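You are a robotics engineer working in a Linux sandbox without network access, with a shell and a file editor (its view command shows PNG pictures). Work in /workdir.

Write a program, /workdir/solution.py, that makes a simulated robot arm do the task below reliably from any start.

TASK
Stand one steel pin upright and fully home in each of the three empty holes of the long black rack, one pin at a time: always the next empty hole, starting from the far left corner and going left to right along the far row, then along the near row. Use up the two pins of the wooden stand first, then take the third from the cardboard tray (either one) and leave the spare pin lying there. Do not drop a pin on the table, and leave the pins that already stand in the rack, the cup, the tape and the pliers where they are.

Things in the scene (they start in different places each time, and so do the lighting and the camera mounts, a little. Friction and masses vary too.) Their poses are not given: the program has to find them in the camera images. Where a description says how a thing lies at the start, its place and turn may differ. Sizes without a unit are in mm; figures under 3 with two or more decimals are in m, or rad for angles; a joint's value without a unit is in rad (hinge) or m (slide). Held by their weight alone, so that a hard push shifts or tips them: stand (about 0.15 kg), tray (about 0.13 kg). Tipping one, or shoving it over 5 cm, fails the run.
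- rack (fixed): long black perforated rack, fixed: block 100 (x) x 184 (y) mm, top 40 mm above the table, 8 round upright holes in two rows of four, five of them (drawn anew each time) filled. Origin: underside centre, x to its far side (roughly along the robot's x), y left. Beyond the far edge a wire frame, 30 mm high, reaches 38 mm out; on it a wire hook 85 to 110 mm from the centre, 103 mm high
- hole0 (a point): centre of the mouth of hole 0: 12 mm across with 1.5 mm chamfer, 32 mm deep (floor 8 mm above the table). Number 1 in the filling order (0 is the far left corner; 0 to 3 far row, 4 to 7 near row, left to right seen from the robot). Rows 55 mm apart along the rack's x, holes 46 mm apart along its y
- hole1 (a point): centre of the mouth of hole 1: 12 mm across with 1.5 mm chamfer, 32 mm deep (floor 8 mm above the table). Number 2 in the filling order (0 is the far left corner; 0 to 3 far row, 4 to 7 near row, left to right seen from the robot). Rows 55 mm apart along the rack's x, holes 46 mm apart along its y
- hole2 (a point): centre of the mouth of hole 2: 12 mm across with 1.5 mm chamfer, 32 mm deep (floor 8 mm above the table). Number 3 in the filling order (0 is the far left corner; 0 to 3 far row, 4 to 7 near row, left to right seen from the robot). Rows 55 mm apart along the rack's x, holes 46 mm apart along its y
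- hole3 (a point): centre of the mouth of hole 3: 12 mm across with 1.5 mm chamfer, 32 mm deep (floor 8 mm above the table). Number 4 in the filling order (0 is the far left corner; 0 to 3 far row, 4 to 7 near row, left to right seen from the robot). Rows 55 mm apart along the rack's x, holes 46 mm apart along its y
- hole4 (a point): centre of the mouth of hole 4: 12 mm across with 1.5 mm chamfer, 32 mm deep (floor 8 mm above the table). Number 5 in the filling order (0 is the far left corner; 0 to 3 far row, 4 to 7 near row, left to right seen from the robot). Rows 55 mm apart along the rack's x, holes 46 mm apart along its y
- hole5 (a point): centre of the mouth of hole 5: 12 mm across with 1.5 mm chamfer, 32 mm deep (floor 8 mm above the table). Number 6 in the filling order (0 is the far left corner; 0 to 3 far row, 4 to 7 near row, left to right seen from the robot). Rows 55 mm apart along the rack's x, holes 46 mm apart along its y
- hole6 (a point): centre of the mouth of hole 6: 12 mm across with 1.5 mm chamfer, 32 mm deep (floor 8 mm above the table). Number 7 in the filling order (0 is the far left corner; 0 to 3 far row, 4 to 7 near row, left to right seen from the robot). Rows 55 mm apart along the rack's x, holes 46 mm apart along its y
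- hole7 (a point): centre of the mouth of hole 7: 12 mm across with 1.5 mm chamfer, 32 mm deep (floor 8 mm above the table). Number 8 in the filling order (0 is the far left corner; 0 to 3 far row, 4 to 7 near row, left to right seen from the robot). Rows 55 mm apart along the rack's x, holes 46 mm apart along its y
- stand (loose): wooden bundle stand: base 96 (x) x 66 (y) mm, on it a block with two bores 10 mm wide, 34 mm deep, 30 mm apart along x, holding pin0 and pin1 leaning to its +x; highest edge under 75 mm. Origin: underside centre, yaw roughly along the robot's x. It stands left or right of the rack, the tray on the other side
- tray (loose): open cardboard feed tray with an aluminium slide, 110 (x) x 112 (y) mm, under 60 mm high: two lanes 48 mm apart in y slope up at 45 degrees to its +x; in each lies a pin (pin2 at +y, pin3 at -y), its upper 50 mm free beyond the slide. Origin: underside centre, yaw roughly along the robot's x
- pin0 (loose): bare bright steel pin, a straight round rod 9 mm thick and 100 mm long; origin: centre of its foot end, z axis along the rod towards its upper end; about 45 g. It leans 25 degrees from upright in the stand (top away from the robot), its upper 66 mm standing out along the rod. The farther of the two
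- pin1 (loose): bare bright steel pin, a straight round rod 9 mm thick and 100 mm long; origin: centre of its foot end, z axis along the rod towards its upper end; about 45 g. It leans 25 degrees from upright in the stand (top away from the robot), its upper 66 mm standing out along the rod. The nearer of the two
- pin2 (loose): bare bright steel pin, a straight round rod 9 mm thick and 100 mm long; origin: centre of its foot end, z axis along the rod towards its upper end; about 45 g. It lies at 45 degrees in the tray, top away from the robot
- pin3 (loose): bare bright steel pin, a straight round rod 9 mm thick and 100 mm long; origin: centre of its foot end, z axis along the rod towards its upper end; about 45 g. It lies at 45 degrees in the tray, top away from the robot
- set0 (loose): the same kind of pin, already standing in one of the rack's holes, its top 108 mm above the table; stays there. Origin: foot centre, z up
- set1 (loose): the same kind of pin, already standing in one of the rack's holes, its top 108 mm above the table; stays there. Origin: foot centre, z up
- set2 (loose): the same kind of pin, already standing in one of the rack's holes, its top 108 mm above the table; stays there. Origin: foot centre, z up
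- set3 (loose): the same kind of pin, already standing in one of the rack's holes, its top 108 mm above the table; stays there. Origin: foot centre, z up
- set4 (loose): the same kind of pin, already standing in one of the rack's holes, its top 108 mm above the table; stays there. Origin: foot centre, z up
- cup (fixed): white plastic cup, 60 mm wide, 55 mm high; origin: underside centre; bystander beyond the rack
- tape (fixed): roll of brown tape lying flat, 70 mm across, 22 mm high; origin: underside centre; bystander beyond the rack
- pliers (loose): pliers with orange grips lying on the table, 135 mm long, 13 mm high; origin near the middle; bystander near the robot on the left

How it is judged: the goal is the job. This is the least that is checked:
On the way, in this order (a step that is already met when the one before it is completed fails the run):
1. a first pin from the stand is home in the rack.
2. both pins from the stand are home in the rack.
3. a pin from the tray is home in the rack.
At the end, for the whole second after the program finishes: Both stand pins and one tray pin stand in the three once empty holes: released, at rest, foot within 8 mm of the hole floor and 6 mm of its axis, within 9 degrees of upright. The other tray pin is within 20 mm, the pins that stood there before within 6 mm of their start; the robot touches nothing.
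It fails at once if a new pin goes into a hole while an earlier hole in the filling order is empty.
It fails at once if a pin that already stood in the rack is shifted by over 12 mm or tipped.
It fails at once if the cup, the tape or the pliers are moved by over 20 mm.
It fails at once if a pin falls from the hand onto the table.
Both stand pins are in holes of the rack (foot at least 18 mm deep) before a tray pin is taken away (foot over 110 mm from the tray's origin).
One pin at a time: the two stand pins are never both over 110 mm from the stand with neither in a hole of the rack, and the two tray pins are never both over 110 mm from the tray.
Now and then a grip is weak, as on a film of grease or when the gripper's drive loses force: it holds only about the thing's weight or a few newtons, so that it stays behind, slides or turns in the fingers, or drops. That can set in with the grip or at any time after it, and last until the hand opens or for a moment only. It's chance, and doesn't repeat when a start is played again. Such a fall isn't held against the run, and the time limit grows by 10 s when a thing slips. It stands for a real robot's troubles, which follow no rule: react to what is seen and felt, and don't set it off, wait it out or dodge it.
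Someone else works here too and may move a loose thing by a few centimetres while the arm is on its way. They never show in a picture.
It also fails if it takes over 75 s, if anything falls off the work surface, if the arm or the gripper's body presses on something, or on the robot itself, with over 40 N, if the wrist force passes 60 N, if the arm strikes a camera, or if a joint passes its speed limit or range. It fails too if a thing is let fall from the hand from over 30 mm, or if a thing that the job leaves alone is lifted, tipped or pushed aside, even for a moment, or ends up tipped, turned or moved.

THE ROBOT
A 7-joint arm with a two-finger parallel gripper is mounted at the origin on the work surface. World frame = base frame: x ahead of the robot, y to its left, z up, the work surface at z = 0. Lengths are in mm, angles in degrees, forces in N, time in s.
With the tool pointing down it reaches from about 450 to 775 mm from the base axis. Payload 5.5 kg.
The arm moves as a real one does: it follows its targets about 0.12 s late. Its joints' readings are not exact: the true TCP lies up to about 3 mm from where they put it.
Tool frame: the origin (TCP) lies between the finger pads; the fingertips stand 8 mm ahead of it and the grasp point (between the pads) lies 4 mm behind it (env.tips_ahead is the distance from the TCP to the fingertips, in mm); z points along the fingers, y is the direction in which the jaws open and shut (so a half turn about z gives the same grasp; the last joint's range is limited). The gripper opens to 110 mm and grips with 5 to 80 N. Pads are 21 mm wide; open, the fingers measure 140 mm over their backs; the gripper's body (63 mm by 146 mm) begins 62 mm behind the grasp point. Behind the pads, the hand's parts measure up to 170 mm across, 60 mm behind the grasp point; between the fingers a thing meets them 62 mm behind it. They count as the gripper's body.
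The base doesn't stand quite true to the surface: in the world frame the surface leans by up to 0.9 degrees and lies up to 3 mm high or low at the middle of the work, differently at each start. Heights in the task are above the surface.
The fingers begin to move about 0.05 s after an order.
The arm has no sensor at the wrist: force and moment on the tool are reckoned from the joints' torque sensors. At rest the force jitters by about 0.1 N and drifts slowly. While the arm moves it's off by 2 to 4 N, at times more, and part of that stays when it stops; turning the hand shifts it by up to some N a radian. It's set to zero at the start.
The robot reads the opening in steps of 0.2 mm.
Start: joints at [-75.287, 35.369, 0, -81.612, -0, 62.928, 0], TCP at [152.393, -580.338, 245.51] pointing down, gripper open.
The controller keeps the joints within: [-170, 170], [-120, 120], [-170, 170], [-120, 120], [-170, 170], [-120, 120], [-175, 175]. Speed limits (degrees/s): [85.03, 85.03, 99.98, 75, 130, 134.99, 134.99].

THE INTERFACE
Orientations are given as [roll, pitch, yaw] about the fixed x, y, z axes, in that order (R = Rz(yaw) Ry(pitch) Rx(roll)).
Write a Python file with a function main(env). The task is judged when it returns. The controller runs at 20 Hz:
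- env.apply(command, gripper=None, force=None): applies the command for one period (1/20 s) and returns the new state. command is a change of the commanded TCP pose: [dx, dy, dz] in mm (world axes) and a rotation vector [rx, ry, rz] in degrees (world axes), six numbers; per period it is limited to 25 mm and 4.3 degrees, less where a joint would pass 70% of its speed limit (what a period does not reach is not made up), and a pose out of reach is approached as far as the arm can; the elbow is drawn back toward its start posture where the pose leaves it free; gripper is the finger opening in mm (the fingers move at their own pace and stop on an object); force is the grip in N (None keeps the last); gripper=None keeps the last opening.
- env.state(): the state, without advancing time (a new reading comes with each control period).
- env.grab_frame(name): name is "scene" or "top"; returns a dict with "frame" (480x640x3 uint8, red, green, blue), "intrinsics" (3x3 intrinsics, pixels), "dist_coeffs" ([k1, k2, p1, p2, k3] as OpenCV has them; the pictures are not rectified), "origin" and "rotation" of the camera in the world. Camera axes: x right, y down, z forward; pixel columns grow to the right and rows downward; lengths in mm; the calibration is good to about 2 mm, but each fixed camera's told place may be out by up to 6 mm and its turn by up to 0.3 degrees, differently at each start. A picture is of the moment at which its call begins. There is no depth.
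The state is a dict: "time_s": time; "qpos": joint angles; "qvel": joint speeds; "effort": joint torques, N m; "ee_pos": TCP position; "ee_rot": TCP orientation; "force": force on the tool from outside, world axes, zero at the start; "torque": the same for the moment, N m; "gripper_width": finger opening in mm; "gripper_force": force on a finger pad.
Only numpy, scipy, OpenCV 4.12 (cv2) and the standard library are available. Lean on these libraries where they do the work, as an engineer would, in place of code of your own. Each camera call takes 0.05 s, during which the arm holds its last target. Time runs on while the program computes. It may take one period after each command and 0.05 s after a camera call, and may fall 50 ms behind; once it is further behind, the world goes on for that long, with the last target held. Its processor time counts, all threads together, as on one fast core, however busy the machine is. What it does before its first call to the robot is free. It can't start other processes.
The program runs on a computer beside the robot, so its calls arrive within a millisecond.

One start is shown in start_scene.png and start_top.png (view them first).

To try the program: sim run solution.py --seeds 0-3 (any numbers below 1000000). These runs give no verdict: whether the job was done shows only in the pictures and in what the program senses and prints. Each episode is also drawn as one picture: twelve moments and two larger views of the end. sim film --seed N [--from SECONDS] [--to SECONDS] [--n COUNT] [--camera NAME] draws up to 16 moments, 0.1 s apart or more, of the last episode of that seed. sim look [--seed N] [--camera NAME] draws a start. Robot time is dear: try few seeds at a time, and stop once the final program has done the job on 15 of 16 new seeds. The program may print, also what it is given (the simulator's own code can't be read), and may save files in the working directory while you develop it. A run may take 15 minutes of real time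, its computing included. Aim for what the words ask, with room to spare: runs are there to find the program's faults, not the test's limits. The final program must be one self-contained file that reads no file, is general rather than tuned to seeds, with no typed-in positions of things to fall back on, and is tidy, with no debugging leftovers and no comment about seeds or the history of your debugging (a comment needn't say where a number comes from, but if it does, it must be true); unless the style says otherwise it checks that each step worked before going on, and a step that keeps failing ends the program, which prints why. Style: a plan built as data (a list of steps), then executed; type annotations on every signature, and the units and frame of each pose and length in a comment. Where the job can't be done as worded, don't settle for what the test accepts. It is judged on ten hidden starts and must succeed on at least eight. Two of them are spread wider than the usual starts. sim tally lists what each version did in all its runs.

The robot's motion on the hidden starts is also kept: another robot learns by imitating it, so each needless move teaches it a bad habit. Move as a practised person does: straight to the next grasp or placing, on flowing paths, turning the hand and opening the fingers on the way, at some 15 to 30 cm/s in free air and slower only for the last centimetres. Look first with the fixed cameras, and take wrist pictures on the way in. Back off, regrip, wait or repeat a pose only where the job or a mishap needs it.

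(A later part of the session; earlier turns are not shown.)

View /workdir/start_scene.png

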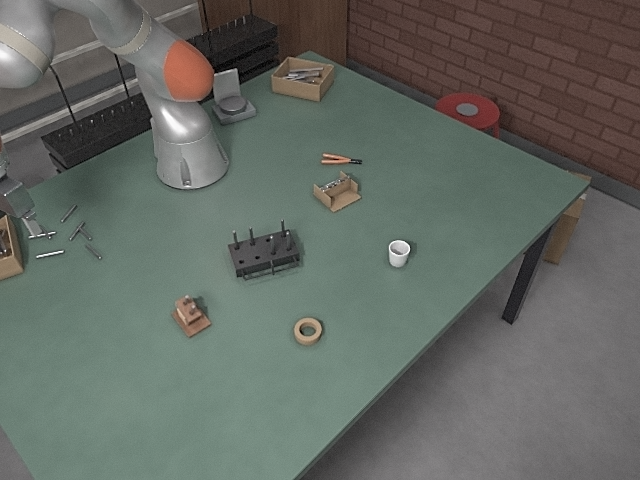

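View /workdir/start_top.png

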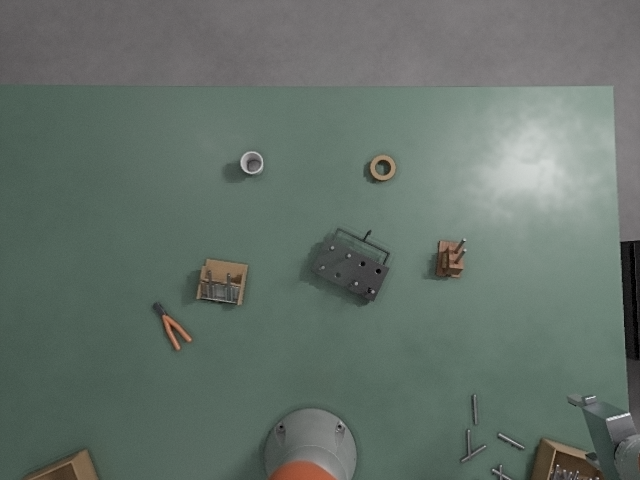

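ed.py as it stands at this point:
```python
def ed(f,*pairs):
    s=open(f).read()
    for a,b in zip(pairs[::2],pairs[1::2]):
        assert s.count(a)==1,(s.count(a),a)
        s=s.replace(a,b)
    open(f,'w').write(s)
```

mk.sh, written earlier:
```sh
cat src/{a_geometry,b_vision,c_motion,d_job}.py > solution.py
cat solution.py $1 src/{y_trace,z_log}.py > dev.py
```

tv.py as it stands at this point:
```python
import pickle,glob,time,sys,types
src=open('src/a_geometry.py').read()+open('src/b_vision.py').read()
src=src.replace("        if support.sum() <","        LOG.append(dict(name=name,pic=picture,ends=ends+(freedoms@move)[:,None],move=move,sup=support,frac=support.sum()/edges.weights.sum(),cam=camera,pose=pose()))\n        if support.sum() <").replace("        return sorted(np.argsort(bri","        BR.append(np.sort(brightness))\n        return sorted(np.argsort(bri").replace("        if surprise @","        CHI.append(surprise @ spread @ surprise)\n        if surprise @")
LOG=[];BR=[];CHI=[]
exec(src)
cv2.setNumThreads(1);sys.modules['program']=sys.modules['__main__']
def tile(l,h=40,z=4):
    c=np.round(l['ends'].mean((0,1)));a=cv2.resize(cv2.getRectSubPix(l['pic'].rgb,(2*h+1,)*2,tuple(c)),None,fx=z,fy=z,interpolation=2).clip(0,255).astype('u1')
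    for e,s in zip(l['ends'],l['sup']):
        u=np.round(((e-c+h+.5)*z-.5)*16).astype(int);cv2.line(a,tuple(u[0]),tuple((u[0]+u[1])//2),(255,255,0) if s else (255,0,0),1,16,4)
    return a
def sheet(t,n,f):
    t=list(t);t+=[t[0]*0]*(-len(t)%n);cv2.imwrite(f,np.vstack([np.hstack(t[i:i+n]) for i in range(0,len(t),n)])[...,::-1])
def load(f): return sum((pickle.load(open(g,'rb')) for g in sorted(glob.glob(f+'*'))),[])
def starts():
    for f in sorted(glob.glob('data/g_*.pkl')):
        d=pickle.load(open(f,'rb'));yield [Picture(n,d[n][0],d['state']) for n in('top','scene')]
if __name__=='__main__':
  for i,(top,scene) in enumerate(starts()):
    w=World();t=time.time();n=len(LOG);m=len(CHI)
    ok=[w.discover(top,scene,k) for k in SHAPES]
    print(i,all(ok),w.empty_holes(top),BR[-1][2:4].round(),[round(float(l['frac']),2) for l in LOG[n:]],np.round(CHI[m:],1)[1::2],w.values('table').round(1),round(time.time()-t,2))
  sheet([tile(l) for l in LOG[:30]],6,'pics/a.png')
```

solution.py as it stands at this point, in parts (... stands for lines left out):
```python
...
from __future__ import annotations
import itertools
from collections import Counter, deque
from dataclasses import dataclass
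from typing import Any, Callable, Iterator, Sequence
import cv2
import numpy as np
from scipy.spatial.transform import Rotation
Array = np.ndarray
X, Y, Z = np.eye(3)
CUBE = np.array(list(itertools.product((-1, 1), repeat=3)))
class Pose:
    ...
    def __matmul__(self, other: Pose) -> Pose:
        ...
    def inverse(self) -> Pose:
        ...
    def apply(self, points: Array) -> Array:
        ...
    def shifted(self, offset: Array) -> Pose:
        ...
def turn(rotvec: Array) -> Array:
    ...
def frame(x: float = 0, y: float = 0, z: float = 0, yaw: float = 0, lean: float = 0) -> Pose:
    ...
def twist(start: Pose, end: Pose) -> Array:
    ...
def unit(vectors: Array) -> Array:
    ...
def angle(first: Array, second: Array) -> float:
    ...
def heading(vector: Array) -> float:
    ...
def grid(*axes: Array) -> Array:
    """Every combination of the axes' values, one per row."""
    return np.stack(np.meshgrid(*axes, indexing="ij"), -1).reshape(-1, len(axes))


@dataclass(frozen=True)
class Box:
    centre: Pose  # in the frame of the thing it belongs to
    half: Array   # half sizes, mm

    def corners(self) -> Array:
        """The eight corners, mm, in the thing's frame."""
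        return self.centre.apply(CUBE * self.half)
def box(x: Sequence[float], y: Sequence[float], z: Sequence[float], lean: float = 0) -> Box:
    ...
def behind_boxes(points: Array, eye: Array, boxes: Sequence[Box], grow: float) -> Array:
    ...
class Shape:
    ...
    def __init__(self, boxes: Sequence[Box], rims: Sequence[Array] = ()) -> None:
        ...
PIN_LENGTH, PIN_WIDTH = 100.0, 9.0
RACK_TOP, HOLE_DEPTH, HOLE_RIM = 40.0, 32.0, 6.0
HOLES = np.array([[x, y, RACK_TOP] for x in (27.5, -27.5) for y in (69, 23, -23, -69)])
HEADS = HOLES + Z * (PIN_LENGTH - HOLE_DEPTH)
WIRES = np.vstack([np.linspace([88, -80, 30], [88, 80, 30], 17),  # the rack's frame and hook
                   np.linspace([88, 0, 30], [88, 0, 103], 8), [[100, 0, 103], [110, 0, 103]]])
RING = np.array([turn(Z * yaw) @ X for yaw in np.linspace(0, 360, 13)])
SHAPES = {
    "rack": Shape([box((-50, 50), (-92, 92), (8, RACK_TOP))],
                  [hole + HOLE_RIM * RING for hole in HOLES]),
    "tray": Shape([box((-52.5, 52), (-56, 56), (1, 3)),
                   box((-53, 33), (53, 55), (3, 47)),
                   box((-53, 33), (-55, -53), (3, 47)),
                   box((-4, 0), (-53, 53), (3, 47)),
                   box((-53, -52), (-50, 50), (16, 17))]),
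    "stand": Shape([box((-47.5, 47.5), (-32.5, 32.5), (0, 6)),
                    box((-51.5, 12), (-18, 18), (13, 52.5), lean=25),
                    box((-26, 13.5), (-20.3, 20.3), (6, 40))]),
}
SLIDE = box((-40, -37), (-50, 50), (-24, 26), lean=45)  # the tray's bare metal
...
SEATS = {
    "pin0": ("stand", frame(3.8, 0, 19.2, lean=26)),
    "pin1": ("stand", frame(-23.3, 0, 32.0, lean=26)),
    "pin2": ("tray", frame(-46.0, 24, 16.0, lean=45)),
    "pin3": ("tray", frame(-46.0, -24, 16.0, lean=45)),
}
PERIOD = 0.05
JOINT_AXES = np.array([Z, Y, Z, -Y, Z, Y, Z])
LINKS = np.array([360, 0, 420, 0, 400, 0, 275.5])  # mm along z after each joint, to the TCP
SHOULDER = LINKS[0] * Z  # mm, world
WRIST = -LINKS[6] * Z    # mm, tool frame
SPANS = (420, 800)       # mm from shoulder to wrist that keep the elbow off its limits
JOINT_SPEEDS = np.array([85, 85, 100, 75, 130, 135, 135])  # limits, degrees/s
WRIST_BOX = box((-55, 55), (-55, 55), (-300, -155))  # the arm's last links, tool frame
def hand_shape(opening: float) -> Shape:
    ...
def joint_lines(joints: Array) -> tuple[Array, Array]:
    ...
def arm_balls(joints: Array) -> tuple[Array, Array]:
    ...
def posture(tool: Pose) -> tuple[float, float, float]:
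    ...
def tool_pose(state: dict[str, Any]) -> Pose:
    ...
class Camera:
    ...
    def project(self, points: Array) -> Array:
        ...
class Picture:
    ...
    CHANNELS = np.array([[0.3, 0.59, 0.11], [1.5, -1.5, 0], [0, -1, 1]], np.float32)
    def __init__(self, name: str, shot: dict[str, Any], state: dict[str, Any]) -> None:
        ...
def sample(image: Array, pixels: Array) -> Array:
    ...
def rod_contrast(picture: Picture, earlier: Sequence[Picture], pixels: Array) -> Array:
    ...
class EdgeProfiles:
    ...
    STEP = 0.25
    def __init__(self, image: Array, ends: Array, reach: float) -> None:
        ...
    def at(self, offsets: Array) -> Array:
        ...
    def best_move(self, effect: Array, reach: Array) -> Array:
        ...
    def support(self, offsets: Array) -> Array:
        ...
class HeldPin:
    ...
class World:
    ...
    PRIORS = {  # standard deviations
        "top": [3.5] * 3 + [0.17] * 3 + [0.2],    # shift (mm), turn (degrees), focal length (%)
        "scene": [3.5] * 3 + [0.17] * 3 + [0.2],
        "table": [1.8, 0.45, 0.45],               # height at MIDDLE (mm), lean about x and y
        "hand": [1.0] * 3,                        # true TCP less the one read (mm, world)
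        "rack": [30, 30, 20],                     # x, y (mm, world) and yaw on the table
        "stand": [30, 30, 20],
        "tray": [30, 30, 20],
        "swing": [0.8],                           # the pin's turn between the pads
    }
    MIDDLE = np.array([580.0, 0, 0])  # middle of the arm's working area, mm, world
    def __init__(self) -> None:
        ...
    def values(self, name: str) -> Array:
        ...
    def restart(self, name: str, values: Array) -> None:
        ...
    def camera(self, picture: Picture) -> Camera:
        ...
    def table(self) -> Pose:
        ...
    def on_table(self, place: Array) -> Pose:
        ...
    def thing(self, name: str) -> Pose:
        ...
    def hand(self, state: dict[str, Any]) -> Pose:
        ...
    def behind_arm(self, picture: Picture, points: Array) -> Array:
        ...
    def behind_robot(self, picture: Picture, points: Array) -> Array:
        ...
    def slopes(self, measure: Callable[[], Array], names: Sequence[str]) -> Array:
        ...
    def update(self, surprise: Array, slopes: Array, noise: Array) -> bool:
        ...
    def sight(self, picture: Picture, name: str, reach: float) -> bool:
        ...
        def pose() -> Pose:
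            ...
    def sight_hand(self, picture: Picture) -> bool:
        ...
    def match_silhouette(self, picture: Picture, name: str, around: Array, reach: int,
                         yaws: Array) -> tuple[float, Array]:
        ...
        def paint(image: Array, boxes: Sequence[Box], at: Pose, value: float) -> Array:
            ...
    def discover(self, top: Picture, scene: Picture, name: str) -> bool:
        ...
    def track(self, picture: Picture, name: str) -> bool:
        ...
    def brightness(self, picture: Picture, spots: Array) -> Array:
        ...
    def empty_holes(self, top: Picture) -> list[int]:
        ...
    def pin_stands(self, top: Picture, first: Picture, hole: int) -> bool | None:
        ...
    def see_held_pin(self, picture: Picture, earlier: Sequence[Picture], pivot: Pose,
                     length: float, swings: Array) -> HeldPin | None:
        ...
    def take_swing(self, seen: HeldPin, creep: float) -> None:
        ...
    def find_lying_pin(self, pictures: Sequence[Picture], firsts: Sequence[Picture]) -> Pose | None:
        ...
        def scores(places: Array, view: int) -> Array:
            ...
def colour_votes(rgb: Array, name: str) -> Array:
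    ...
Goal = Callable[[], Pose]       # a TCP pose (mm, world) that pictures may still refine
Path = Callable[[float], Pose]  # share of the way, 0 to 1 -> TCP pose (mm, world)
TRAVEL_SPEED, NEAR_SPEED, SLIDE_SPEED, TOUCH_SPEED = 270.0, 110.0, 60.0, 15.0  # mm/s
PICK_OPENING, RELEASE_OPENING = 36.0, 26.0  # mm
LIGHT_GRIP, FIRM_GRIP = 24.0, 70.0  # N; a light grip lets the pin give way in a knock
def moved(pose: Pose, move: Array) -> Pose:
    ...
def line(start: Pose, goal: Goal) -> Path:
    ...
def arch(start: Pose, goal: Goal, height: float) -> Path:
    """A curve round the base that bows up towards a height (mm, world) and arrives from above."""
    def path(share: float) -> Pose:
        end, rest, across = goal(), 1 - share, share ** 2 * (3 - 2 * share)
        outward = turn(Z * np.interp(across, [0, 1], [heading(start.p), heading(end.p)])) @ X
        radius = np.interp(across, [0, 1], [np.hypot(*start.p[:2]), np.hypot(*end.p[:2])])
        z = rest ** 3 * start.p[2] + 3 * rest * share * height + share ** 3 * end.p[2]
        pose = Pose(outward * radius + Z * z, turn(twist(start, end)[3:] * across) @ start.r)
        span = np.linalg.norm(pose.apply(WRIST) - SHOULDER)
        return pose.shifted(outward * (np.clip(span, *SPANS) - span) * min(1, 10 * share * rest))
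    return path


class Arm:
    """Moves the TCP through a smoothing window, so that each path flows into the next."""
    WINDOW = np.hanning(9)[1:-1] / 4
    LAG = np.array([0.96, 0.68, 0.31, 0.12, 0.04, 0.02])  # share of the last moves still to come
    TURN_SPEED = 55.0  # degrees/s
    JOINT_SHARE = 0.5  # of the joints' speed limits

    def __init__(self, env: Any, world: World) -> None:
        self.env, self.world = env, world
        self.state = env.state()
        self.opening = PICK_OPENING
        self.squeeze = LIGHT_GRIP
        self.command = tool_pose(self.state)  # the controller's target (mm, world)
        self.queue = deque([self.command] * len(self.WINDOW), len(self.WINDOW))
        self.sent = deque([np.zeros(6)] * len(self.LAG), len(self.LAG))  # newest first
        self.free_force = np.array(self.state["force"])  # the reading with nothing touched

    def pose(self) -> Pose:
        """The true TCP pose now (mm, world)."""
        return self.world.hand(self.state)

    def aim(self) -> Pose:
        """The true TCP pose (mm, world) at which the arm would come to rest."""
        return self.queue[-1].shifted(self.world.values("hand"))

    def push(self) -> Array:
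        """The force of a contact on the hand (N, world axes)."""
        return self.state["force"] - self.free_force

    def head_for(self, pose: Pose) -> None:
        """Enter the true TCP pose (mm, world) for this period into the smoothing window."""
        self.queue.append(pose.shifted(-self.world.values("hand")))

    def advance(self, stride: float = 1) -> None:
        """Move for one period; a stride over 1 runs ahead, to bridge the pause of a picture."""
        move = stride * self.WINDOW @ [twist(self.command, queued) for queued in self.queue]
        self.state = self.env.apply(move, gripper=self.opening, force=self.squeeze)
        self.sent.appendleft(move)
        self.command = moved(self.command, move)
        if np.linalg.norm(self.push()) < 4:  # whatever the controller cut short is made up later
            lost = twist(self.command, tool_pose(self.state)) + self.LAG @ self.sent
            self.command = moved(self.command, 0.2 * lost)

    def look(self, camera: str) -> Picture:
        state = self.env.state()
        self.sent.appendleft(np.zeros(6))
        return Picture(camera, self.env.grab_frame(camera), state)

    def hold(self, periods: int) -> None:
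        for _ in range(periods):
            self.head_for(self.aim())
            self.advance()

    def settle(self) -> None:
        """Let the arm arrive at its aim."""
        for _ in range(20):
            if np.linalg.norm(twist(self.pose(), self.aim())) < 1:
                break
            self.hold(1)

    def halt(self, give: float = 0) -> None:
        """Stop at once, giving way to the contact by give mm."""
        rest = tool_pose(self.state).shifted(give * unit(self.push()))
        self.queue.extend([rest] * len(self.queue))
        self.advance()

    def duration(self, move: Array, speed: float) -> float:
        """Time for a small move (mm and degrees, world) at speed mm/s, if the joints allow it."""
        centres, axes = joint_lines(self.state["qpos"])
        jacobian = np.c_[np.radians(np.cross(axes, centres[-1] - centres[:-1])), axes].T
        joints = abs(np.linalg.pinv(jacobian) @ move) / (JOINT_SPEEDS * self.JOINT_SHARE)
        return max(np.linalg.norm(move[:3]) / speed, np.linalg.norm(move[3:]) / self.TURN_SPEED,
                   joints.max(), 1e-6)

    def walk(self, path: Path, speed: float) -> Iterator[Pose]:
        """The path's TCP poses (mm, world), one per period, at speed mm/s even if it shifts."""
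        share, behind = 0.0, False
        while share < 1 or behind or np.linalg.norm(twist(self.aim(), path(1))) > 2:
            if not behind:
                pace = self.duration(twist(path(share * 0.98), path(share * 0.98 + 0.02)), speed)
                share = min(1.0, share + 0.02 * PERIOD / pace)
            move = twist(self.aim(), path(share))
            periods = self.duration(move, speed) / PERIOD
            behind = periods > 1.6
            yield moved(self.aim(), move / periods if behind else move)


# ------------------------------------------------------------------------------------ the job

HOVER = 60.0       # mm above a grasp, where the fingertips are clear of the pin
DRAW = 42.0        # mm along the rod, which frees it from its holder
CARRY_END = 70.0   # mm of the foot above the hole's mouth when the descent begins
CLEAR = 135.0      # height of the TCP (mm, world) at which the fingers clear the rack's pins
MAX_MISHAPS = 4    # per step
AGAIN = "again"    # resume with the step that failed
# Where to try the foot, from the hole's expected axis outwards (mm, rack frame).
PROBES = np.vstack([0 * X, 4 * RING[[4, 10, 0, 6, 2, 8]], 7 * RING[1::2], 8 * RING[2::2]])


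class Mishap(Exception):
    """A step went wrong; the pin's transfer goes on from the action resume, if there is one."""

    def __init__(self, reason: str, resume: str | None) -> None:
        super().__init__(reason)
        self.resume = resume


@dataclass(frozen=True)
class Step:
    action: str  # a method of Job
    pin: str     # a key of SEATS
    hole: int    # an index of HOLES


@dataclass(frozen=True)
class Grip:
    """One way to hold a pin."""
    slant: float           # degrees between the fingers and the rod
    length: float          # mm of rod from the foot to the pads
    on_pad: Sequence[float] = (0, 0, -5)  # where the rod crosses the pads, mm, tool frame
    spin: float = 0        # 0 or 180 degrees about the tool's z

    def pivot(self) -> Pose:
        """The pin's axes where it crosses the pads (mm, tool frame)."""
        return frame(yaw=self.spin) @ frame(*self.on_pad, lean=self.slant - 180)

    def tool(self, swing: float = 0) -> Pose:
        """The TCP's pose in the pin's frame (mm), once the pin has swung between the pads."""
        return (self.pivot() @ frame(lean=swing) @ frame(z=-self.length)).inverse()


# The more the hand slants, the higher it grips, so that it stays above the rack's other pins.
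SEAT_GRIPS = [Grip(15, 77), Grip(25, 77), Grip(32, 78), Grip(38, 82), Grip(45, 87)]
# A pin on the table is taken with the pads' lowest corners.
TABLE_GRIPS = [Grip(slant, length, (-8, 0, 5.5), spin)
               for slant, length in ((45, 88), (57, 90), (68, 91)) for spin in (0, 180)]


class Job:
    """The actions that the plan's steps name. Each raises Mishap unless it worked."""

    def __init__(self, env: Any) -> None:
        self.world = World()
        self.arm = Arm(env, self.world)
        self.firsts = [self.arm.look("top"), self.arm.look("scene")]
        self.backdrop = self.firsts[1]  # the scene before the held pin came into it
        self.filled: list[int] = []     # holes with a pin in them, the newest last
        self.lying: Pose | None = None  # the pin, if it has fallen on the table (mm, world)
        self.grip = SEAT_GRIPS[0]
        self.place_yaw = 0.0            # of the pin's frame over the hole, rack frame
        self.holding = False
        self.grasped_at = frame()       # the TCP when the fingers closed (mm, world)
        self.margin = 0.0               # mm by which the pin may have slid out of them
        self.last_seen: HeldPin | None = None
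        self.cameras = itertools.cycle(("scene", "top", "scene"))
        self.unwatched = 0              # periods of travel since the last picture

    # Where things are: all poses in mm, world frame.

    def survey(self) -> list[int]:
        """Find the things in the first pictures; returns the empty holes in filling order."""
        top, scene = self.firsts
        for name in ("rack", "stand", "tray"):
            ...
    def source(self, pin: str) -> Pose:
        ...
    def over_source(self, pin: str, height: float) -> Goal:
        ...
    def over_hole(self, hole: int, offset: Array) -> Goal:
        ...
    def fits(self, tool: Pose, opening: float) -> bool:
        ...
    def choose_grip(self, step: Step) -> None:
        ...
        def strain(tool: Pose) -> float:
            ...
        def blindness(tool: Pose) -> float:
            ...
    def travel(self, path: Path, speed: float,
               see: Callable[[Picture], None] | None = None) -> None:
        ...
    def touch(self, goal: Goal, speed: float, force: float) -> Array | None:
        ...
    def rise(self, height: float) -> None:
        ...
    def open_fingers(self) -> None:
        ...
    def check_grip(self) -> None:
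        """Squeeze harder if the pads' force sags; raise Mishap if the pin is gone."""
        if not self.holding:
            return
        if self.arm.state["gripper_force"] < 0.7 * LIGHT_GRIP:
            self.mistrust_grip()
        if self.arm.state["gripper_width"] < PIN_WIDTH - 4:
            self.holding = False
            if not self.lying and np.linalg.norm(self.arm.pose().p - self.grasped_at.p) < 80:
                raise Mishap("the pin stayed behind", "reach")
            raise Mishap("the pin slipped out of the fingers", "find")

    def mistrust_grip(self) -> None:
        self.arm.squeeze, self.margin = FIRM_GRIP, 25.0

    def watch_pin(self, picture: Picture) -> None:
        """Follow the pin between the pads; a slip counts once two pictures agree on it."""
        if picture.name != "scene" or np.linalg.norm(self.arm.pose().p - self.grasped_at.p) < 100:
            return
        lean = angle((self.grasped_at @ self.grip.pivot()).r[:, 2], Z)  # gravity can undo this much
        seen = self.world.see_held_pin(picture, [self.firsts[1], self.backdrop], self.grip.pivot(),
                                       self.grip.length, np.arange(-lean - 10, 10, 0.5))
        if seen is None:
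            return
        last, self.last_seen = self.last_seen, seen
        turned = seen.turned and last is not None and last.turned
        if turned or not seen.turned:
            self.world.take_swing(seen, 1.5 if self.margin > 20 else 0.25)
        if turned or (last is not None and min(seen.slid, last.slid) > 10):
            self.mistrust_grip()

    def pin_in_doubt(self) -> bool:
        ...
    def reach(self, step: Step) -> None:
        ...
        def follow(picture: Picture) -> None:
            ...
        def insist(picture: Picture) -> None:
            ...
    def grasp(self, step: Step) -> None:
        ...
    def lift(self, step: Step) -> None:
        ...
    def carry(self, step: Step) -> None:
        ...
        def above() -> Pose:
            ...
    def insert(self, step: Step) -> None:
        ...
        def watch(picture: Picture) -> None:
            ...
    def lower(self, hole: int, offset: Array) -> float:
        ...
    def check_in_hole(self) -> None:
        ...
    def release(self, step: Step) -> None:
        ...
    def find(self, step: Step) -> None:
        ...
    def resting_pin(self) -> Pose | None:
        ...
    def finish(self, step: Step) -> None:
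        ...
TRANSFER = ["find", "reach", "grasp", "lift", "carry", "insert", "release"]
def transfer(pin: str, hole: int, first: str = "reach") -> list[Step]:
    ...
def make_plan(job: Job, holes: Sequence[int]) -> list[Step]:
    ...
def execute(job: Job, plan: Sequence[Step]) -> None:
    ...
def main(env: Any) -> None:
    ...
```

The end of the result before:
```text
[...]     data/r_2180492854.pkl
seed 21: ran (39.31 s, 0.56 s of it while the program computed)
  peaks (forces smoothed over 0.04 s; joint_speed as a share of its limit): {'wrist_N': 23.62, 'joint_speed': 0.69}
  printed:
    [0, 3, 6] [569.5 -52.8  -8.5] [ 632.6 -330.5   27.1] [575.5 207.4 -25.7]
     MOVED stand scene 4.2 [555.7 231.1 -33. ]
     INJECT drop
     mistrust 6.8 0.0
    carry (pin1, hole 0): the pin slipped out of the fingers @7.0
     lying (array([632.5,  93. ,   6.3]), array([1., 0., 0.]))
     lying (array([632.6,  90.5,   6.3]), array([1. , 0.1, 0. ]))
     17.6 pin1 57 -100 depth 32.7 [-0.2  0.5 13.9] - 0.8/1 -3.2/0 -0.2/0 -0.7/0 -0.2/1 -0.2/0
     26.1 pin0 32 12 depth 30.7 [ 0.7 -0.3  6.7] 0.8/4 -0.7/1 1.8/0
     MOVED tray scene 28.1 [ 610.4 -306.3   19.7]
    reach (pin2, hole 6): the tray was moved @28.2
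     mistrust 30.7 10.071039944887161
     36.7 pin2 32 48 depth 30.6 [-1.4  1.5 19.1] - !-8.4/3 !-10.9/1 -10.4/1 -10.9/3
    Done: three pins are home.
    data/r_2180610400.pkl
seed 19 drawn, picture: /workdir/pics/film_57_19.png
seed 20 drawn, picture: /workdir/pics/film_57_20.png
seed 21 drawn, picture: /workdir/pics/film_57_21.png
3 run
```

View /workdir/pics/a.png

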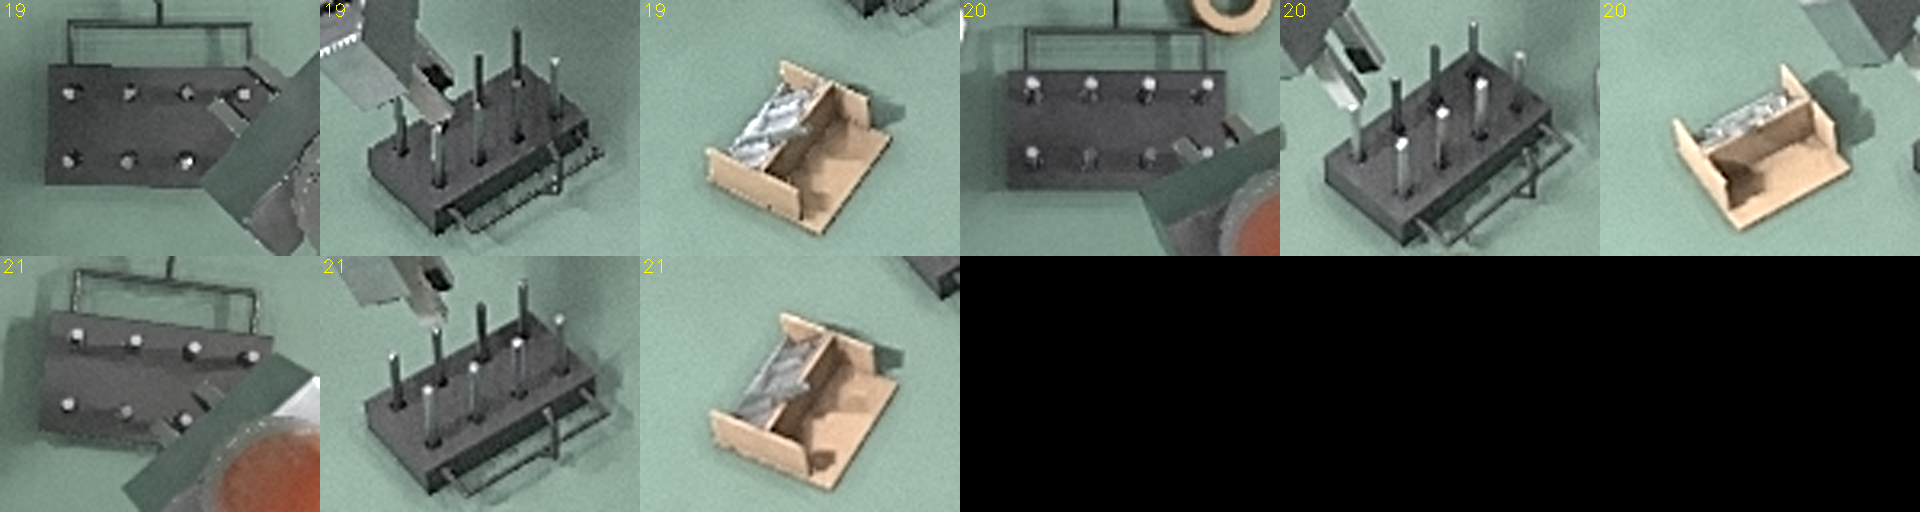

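```bash
cd /workdir; python3 - <<'E'
from ed import ed
ed('src/d_job.py',"        self.margin = 0.0               # mm by which the pin may have slid out of them\n","        self.margin = 0.0               # mm by which the pin may stick out further than meant\n",
'"the pin stayed behind"','"the pin stayed behind"',
"FIRM_GRIP, 25.0","FIRM_GRIP, MAX_SLIDE","1.5 if self.margin > 20","1.5 if self.margin == MAX_SLIDE",
"MAX_MISHAPS = 4 ","MAX_SLIDE = 25.0   # mm that a pin can slide out of the pads before it drops\nMAX_MISHAPS = 4 ",
"    def mistrust_grip(self) -> None:\n",'    def mistrust_grip(self) -> None:\n        """Hold tight, carry higher and come down slowly from further up."""\n',
"    # Where things are: all poses in mm, world frame.","    # Where things are (all poses in mm, world frame).")
ed('src/a_geometry.py',"    centre: Pose  # in the frame","    centre: Pose  # mm, in the frame")
E
bash mk.sh; awk 'length>100' solution.py; sed -n '/^# -* the job/,$p' solution.py | sed -n '140,460p'; sim run solution.py --seeds 100-107 | tee data/f1.txt
```

```text
                options.append((cost + placing, source, grip, yaw))
        for cost, source, grip, yaw in sorted(options, key=lambda option: option[0]):
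            if (cost < np.inf and self.fits(source @ grip.tool(), RELEASE_OPENING)
                    and self.fits(floor @ frame(yaw=yaw) @ grip.tool(), RELEASE_OPENING)):
                self.grip, self.place_yaw = grip, yaw
                self.lying = source if self.lying else None
                return
        raise Mishap("the hand can't get at the pin", None)

    # Moving, watching and feeling.

    def travel(self, path: Path, speed: float,
               see: Callable[[Picture], None] | None = None) -> None:
        """Follow a path through free air at speed mm/s, handing pictures to see on the way."""
        arm, picture_due, arriving = self.arm, False, False
        for pose in arm.walk(path, speed):
            arm.head_for(pose)
            if see and picture_due:
                # Close to a holder the arm hides it from the top camera.
                camera = "scene" if arriving and not self.holding else next(self.cameras)
                picture, picture_due, self.unwatched = arm.look(camera), False, 0
                self.world.sight_hand(picture)
                see(picture)
                continue
            self.unwatched += 1
            arriving = np.linalg.norm(path(1).p - arm.pose().p) < 150
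            picture_due = see is not None and self.unwatched >= (5 if arriving else 11)
            arm.advance(1.4 if picture_due else 1)
            if np.linalg.norm(arm.push()) > 16:
                arm.halt(give=3)
                raise Mishap("the hand met something", "carry" if self.holding else AGAIN)
            arm.free_force += 0.15 * arm.push()
            self.check_grip()

    def touch(self, goal: Goal, speed: float, force: float) -> Array | None:
        """Move straight at speed mm/s until force N resists; returns that push (world axes)."""
        arm = self.arm
        back = unit(arm.aim().p - goal().p)
        for pose in arm.walk(line(arm.aim(), goal), speed):
            arm.head_for(pose)
            arm.advance()
            self.check_grip()
            push = arm.push()
            if push @ back > force or np.linalg.norm(push) > force + 10:
                arm.halt()
                return push
        return None

    def rise(self, height: float) -> None:
        """Go straight up until the TCP is at least at a height (mm, world)."""
        start = self.arm.aim()
        if start.p[2] < height:
            self.travel(line(start, lambda: start.shifted(Z * (height - start.p[2]))), 160)

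    def open_fingers(self) -> None:
        """Open for a grasp, as wide as there is room for."""
        cramped = self.lying or not self.fits(self.arm.pose(), PICK_OPENING + 10)
        self.arm.opening = max(self.arm.opening, RELEASE_OPENING if cramped else PICK_OPENING)

    def check_grip(self) -> None:
        """Squeeze harder if the pads' force sags; raise Mishap if the pin is gone."""
        if not self.holding:
            return
        if self.arm.state["gripper_force"] < 0.7 * LIGHT_GRIP:
            self.mistrust_grip()
        if self.arm.state["gripper_width"] < PIN_WIDTH - 4:
            self.holding = False
            if not self.lying and np.linalg.norm(self.arm.pose().p - self.grasped_at.p) < 80:
                raise Mishap("the pin stayed behind", "reach")
            raise Mishap("the pin slipped out of the fingers", "find")

    def mistrust_grip(self) -> None:
        """Hold tight, carry higher and come down slowly from further up."""
        self.arm.squeeze, self.margin = FIRM_GRIP, MAX_SLIDE

    def watch_pin(self, picture: Picture) -> None:
        """Follow the pin between the pads; a slip counts once two pictures agree on it."""
        if picture.name != "scene" or np.linalg.norm(self.arm.pose().p - self.grasped_at.p) < 100:
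            return
        lean = angle((self.grasped_at @ self.grip.pivot()).r[:, 2], Z)  # gravity can undo this much
        seen = self.world.see_held_pin(picture, [self.firsts[1], self.backdrop], self.grip.pivot(),
                                       self.grip.length, np.arange(-lean - 10, 10, 0.5))
        if seen is None:
            return
        last, self.last_seen = self.last_seen, seen
        turned = seen.turned and last is not None and last.turned
        if turned or not seen.turned:
            self.world.take_swing(seen, 1.5 if self.margin == MAX_SLIDE else 0.25)
        if turned or (last is not None and min(seen.slid, last.slid) > 10):
            self.mistrust_grip()

    def pin_in_doubt(self) -> bool:
        return self.last_seen is not None and self.last_seen.turned

    # The actions.

    def reach(self, step: Step) -> None:
        """Bring the open fingers round the pin, following its holder if that is moved."""
        holder = SEATS[step.pin][0]

        def follow(picture: Picture) -> None:
            self.world.track(picture, holder)
            self.open_fingers()

        def insist(picture: Picture) -> None:
            if self.world.track(picture, holder):
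                self.arm.halt()
                self.rise(hover().p[2])
                raise Mishap(f"the {holder} was moved", "reach")

        self.choose_grip(step)
        self.open_fingers()
        self.rise(CLEAR)
        start, hover = self.arm.aim(), self.over_source(step.pin, 120 if self.lying else HOVER)
        way = np.linalg.norm(hover().p[:2] - start.p[:2])
        self.travel(arch(start, hover, min(185, hover().p[2] + way)), TRAVEL_SPEED, follow)
        if self.lying:
            self.travel(line(self.arm.aim(), self.over_source(step.pin, 7)), NEAR_SPEED)
            if self.touch(self.over_source(step.pin, -10), TOUCH_SPEED / 2, 5) is None:
                raise Mishap("the table is not where it was seen", "find")
            self.arm.halt(give=0.5)
        else:
            self.travel(line(self.arm.aim(), self.over_source(step.pin, 0)), NEAR_SPEED, insist)
        self.arm.settle()

    def grasp(self, step: Step) -> None:
        """Close the fingers, which must stop on something as thick as a pin."""
        self.arm.opening, self.arm.squeeze = 0, FIRM_GRIP if self.lying else LIGHT_GRIP
        self.arm.hold(3)
        self.backdrop = self.arm.look("scene")
        for _ in range(10):
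            width = self.arm.state["gripper_width"]
            self.arm.hold(1)
            if abs(self.arm.state["gripper_width"] - width) < 0.5:
                break
        if abs(self.arm.state["gripper_width"] - PIN_WIDTH) > 2.5:
            self.arm.opening = RELEASE_OPENING
            raise Mishap(f"the fingers closed to {width:.1f} mm, not on {step.pin}", "find")
        self.grasped_at = self.arm.pose()
        self.world.restart("swing", np.zeros(1))
        self.holding, self.margin, self.last_seen = True, 8.0 if self.lying else 0.0, None

    def lift(self, step: Step) -> None:
        """Draw the pin out of its holder along its own axis, or raise it from the table."""
        if self.lying:
            self.rise(CLEAR)
            return
        start, axis = self.arm.aim(), self.source(step.pin).r[:, 2]
        self.travel(line(start, lambda: start.shifted(axis * DRAW)), NEAR_SPEED)

    def carry(self, step: Step) -> None:
        """Take the pin over the others to its hole, turning it upright on the way."""
        def above() -> Pose:
            return self.over_hole(step.hole, Z * (CARRY_END + self.margin))()

        start = self.arm.aim()
        way = np.linalg.norm(above().p[:2] - start.p[:2])
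        self.travel(arch(start, above, above().p[2] + min(70, way)), TRAVEL_SPEED, self.watch_pin)
        for _ in range(4):
            if not self.pin_in_doubt():
                break
            self.arm.settle()
            self.watch_pin(self.arm.look("scene"))
            self.travel(line(self.arm.aim(), above), NEAR_SPEED)
        self.last_seen = None

    def insert(self, step: Step) -> None:
        """Lower the pin to the hole's floor; if it lands beside the hole, probe round about."""
        def watch(picture: Picture) -> None:
            swing = self.world.values("swing")[0]
            self.watch_pin(picture)
            if abs(self.world.values("swing")[0] - swing) > 8:
                raise Mishap("the pin turned in the fingers", "carry")

        near = self.over_hole(step.hole, Z * (9 + self.margin))
        self.travel(line(self.arm.aim(), near), NEAR_SPEED, watch)
        rim = 0.0  # the depth (mm) at which the rack's top was last felt
        for offset, following in zip(PROBES, np.roll(PROBES, -1, 0)):
            depth = self.lower(step.hole, offset - Z * np.clip(rim, 0, 4))
            if depth > max(rim, 0) + 9:
                return
            print(f"{step.pin} landed beside hole {step.hole}")
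            rim = depth
            for spot in (offset, following):
                self.touch(self.over_hole(step.hole, spot + Z * (3 - rim)), SLIDE_SPEED, 50)
            self.arm.settle()
        raise Mishap("the pin doesn't find the hole", "carry")

    def lower(self, hole: int, offset: Array) -> float:
        """Go down at offset (mm, rack frame) until stopped; returns the foot's depth (mm)."""
        stages = [(4, 1.4 * TOUCH_SPEED, 6),  # to depth (mm), speed (mm/s), stopping force
                  (max(5, HOLE_DEPTH - 6 - self.margin), SLIDE_SPEED, 9),
                  (HOLE_DEPTH + 10, TOUCH_SPEED, 5)]
        depth, bumps = 0.0, 0
        while stages:
            end, speed, force = stages[0]
            push = self.touch(self.over_hole(hole, offset - Z * end), speed, force)
            depth = (self.over_hole(hole, 0 * Z)().p - self.arm.pose().p)[2]
            if push is None:
                stages.pop(0)
                continue
            bumps += 1
            if depth > HOLE_DEPTH - 5 or bumps == 4:
                return depth
            self.arm.hold(2)  # a bump on the chamfer passes as the foot slides in
            if self.arm.push()[2] > max(3, 0.4 * push[2]):
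                return depth
        self.check_in_hole()
        return depth

    def check_in_hole(self) -> None:
        """A weak grip slides along the pin instead of feeling the floor: feel for the wall."""
        start, width = self.arm.pose(), self.arm.state["gripper_width"]
        self.arm.halt()
        push = self.touch(lambda: start.shifted(9 * start.r[:, 1]), TOUCH_SPEED, 6)
        pried_open = self.arm.state["gripper_width"] > width + 0.3
        self.touch(lambda: start, SLIDE_SPEED, 50)
        self.arm.settle()
        if push is None and not pried_open:
            raise Mishap("the hole is not felt round the pin", "carry")

    def release(self, step: Step) -> None:
        """Let go of the pin, opening no wider than its neighbours allow."""
        self.holding, self.lying = False, None
        self.arm.opening = RELEASE_OPENING
        self.arm.hold(2)
        if self.arm.state["gripper_width"] < PIN_WIDTH + 3:
            raise Mishap("the fingers don't open", "release")
        self.filled.append(step.hole)

    def find(self, step: Step) -> None:
        """Look for a lost pin, with the arm out of the cameras' way if need be."""
        from_hole = self.arm.pose().p - self.over_hole(step.hole, 0 * Z)().p
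        self.arm.opening = RELEASE_OPENING
        self.rise(CLEAR + 15)
        start = self.arm.aim()
        away = -40 if start.p[1] < self.world.thing("rack").p[1] else 40
        for swing in (0, away, -away):
            if swing:
                aside = frame(yaw=heading(start.p) + swing) @ frame(520, 0, 220, lean=180)
                self.travel(arch(self.arm.aim(), lambda: aside, 220), TRAVEL_SPEED)
            self.arm.settle()
            self.lying = self.resting_pin()
            if self.lying or self.world.track(self.arm.look("scene"), SEATS[step.pin][0]):
                return
            if (np.linalg.norm(from_hole[:2]) < 20
                    and self.world.pin_stands(self.arm.look("top"), self.firsts[0], step.hole)):
                raise Mishap("it fell home by itself", "release")

    def resting_pin(self) -> Pose | None:
        """A pin on the table (mm, world), once it has stopped rolling."""
        last = None
        for _ in range(12):
            pictures = [self.arm.look("top"), self.arm.look("scene")]
            pin = self.world.find_lying_pin(pictures, self.firsts)
            if pin is None:
                break
            middle = pin.apply(Z * PIN_LENGTH / 2)
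            if last is not None and np.linalg.norm(middle - last) < 2.5:
                break
            last = middle
            self.arm.hold(4)
        return pin

    def finish(self, step: Step) -> None:
        """Come to rest clear of the rack and see that no hole in view has lost its pin."""
        self.rise(CLEAR + 15)
        self.arm.settle()
        top = self.arm.look("top")
        missing = [hole for hole in self.filled[-3:]
                   if self.world.pin_stands(top, self.firsts[0], hole) is False]
        if missing:
            raise Mishap(f"no pin shows in holes {missing}", None)


TRANSFER = ["find", "reach", "grasp", "lift", "carry", "insert", "release"]


def transfer(pin: str, hole: int, first: str = "reach") -> list[Step]:
    """The steps that take one pin to one hole, from the action first on."""
    return [Step(action, pin, hole) for action in TRANSFER[TRANSFER.index(first):]]


def make_plan(job: Job, holes: Sequence[int]) -> list[Step]:
    """The stand's upper pin, its lower one, then the tray pin that is nearer to the rack."""
    rack = job.world.thing("rack").p
    third = min(("pin2", "pin3"), key=lambda pin: np.linalg.norm(job.source(pin).p - rack))
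    pins = ("pin1", "pin0", third)
    plan = [step for pin, hole in zip(pins, holes) for step in transfer(pin, hole)]
    return plan + [Step("finish", third, holes[-1])]


def execute(job: Job, plan: Sequence[Step]) -> None:
    """Run the steps; after a mishap, the rest of that pin's transfer is planned anew."""
    todo, mishaps = list(plan), Counter[Step]()
    while todo:
        step = todo.pop(0)
        try:
            getattr(job, step.action)(step)
        except Mishap as mishap:
            mishaps[step] += 1
            report = f"{step.action} ({step.pin}, hole {step.hole}): {mishap}"
            if mishap.resume is None or mishaps[step] > MAX_MISHAPS:
                raise Mishap(report, None) from mishap
            print(report)
            later = [other for other in todo if other.pin != step.pin or other.action == "finish"]
            if mishap.resume == AGAIN:
                todo.insert(0, step)
            else:
                todo = transfer(step.pin, step.hole, mishap.resume) + later


def main(env: Any) -> None:
    cv2.setNumThreads(1)
    job = Job(env)
    try:
        execute(job, make_plan(job, job.survey()))
        print("Done: three pins are home.")
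    except Mishap as mishap:
        job.arm.settle()
        print(f"Stopped: {mishap}")
seed 100: ran (42.92 s, 0.22 s of it while the program computed)
  peaks (forces smoothed over 0.04 s; joint_speed as a share of its limit): {'wrist_N': 20.47, 'joint_speed': 0.69}
  printed:
    pin1 landed beside hole 0
    pin1 landed beside hole 0
    pin1 landed beside hole 0
    pin1 landed beside hole 0
    pin1 landed beside hole 0
    pin1 landed beside hole 0
    pin1 landed beside hole 0
    pin1 landed beside hole 0
    pin1 landed beside hole 0
    pin1 landed beside hole 0
    pin1 landed beside hole 0
    pin1 landed beside hole 0
    pin1 landed beside hole 0
    carry (pin0, hole 4): the pin stayed behind
    Done: three pins are home.
seed 101: ran (29.14 s, 0.34 s of it while the program computed)
  peaks (forces smoothed over 0.04 s; joint_speed as a share of its limit): {'wrist_N': 22.06, 'joint_speed': 0.66}
  printed:
    carry (pin1, hole 0): the pin stayed behind
    Done: three pins are home.
seed 102: ran (29.77 s, 0.23 s of it while the program computed)
  peaks (forces smoothed over 0.04 s; joint_speed as a share of its limit): {'wrist_N': 25.31, 'joint_speed': 0.64}
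  printed:
    Done: three pins are home.
seed 103: ran (28.02 s, 0.52 s of it while the program computed)
  peaks (forces smoothed over 0.04 s; joint_speed as a share of its limit): {'wrist_N': 26.75, 'joint_speed': 0.69}
  printed:
    Done: three pins are home.
seed 104: ran (27.98 s, 0.38 s of it while the program computed)
  peaks (forces smoothed over 0.04 s; joint_speed as a share of its limit): {'wrist_N': 18.36, 'joint_speed': 0.61}
  printed:
    carry (pin0, hole 3): the pin stayed behind
    Done: three pins are home.
seed 105: ran (27.54 s, 0.34 s of it while the program computed)
  peaks (forces smoothed over 0.04 s; joint_speed as a share of its limit): {'wrist_N': 27.92, 'joint_speed': 0.66}
  printed:
    Done: three pins are home.
seed 106: ran (27.87 s, 0.33 s of it while the program computed)
  peaks (forces smoothed over 0.04 s; joint_speed as a share of its limit): {'wrist_N': 17.92, 'joint_speed': 0.69}
  printed:
    Done: three pins are home.
seed 107: ran (26.77 s, 0.22 s of it while the program computed)
  peaks (forces smoothed over 0.04 s; joint_speed as a share of its limit): {'wrist_N': 26.87, 'joint_speed': 0.66}
  printed:
    Done: three pins are home.
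seed 100 drawn, picture: /workdir/pics/film_65_100.png
seed 101 drawn, picture: /workdir/pics/film_65_101.png
seed 102 drawn, picture: /workdir/pics/film_65_102.png
seed 103 drawn, picture: /workdir/pics/film_65_103.png
seed 104 drawn, picture: /workdir/pics/film_65_104.png
seed 105 drawn, picture: /workdir/pics/film_65_105.png
seed 106 drawn, picture: /workdir/pics/film_65_106.png
seed 107 drawn, picture: /workdir/pics/film_65_107.png
8 run
```

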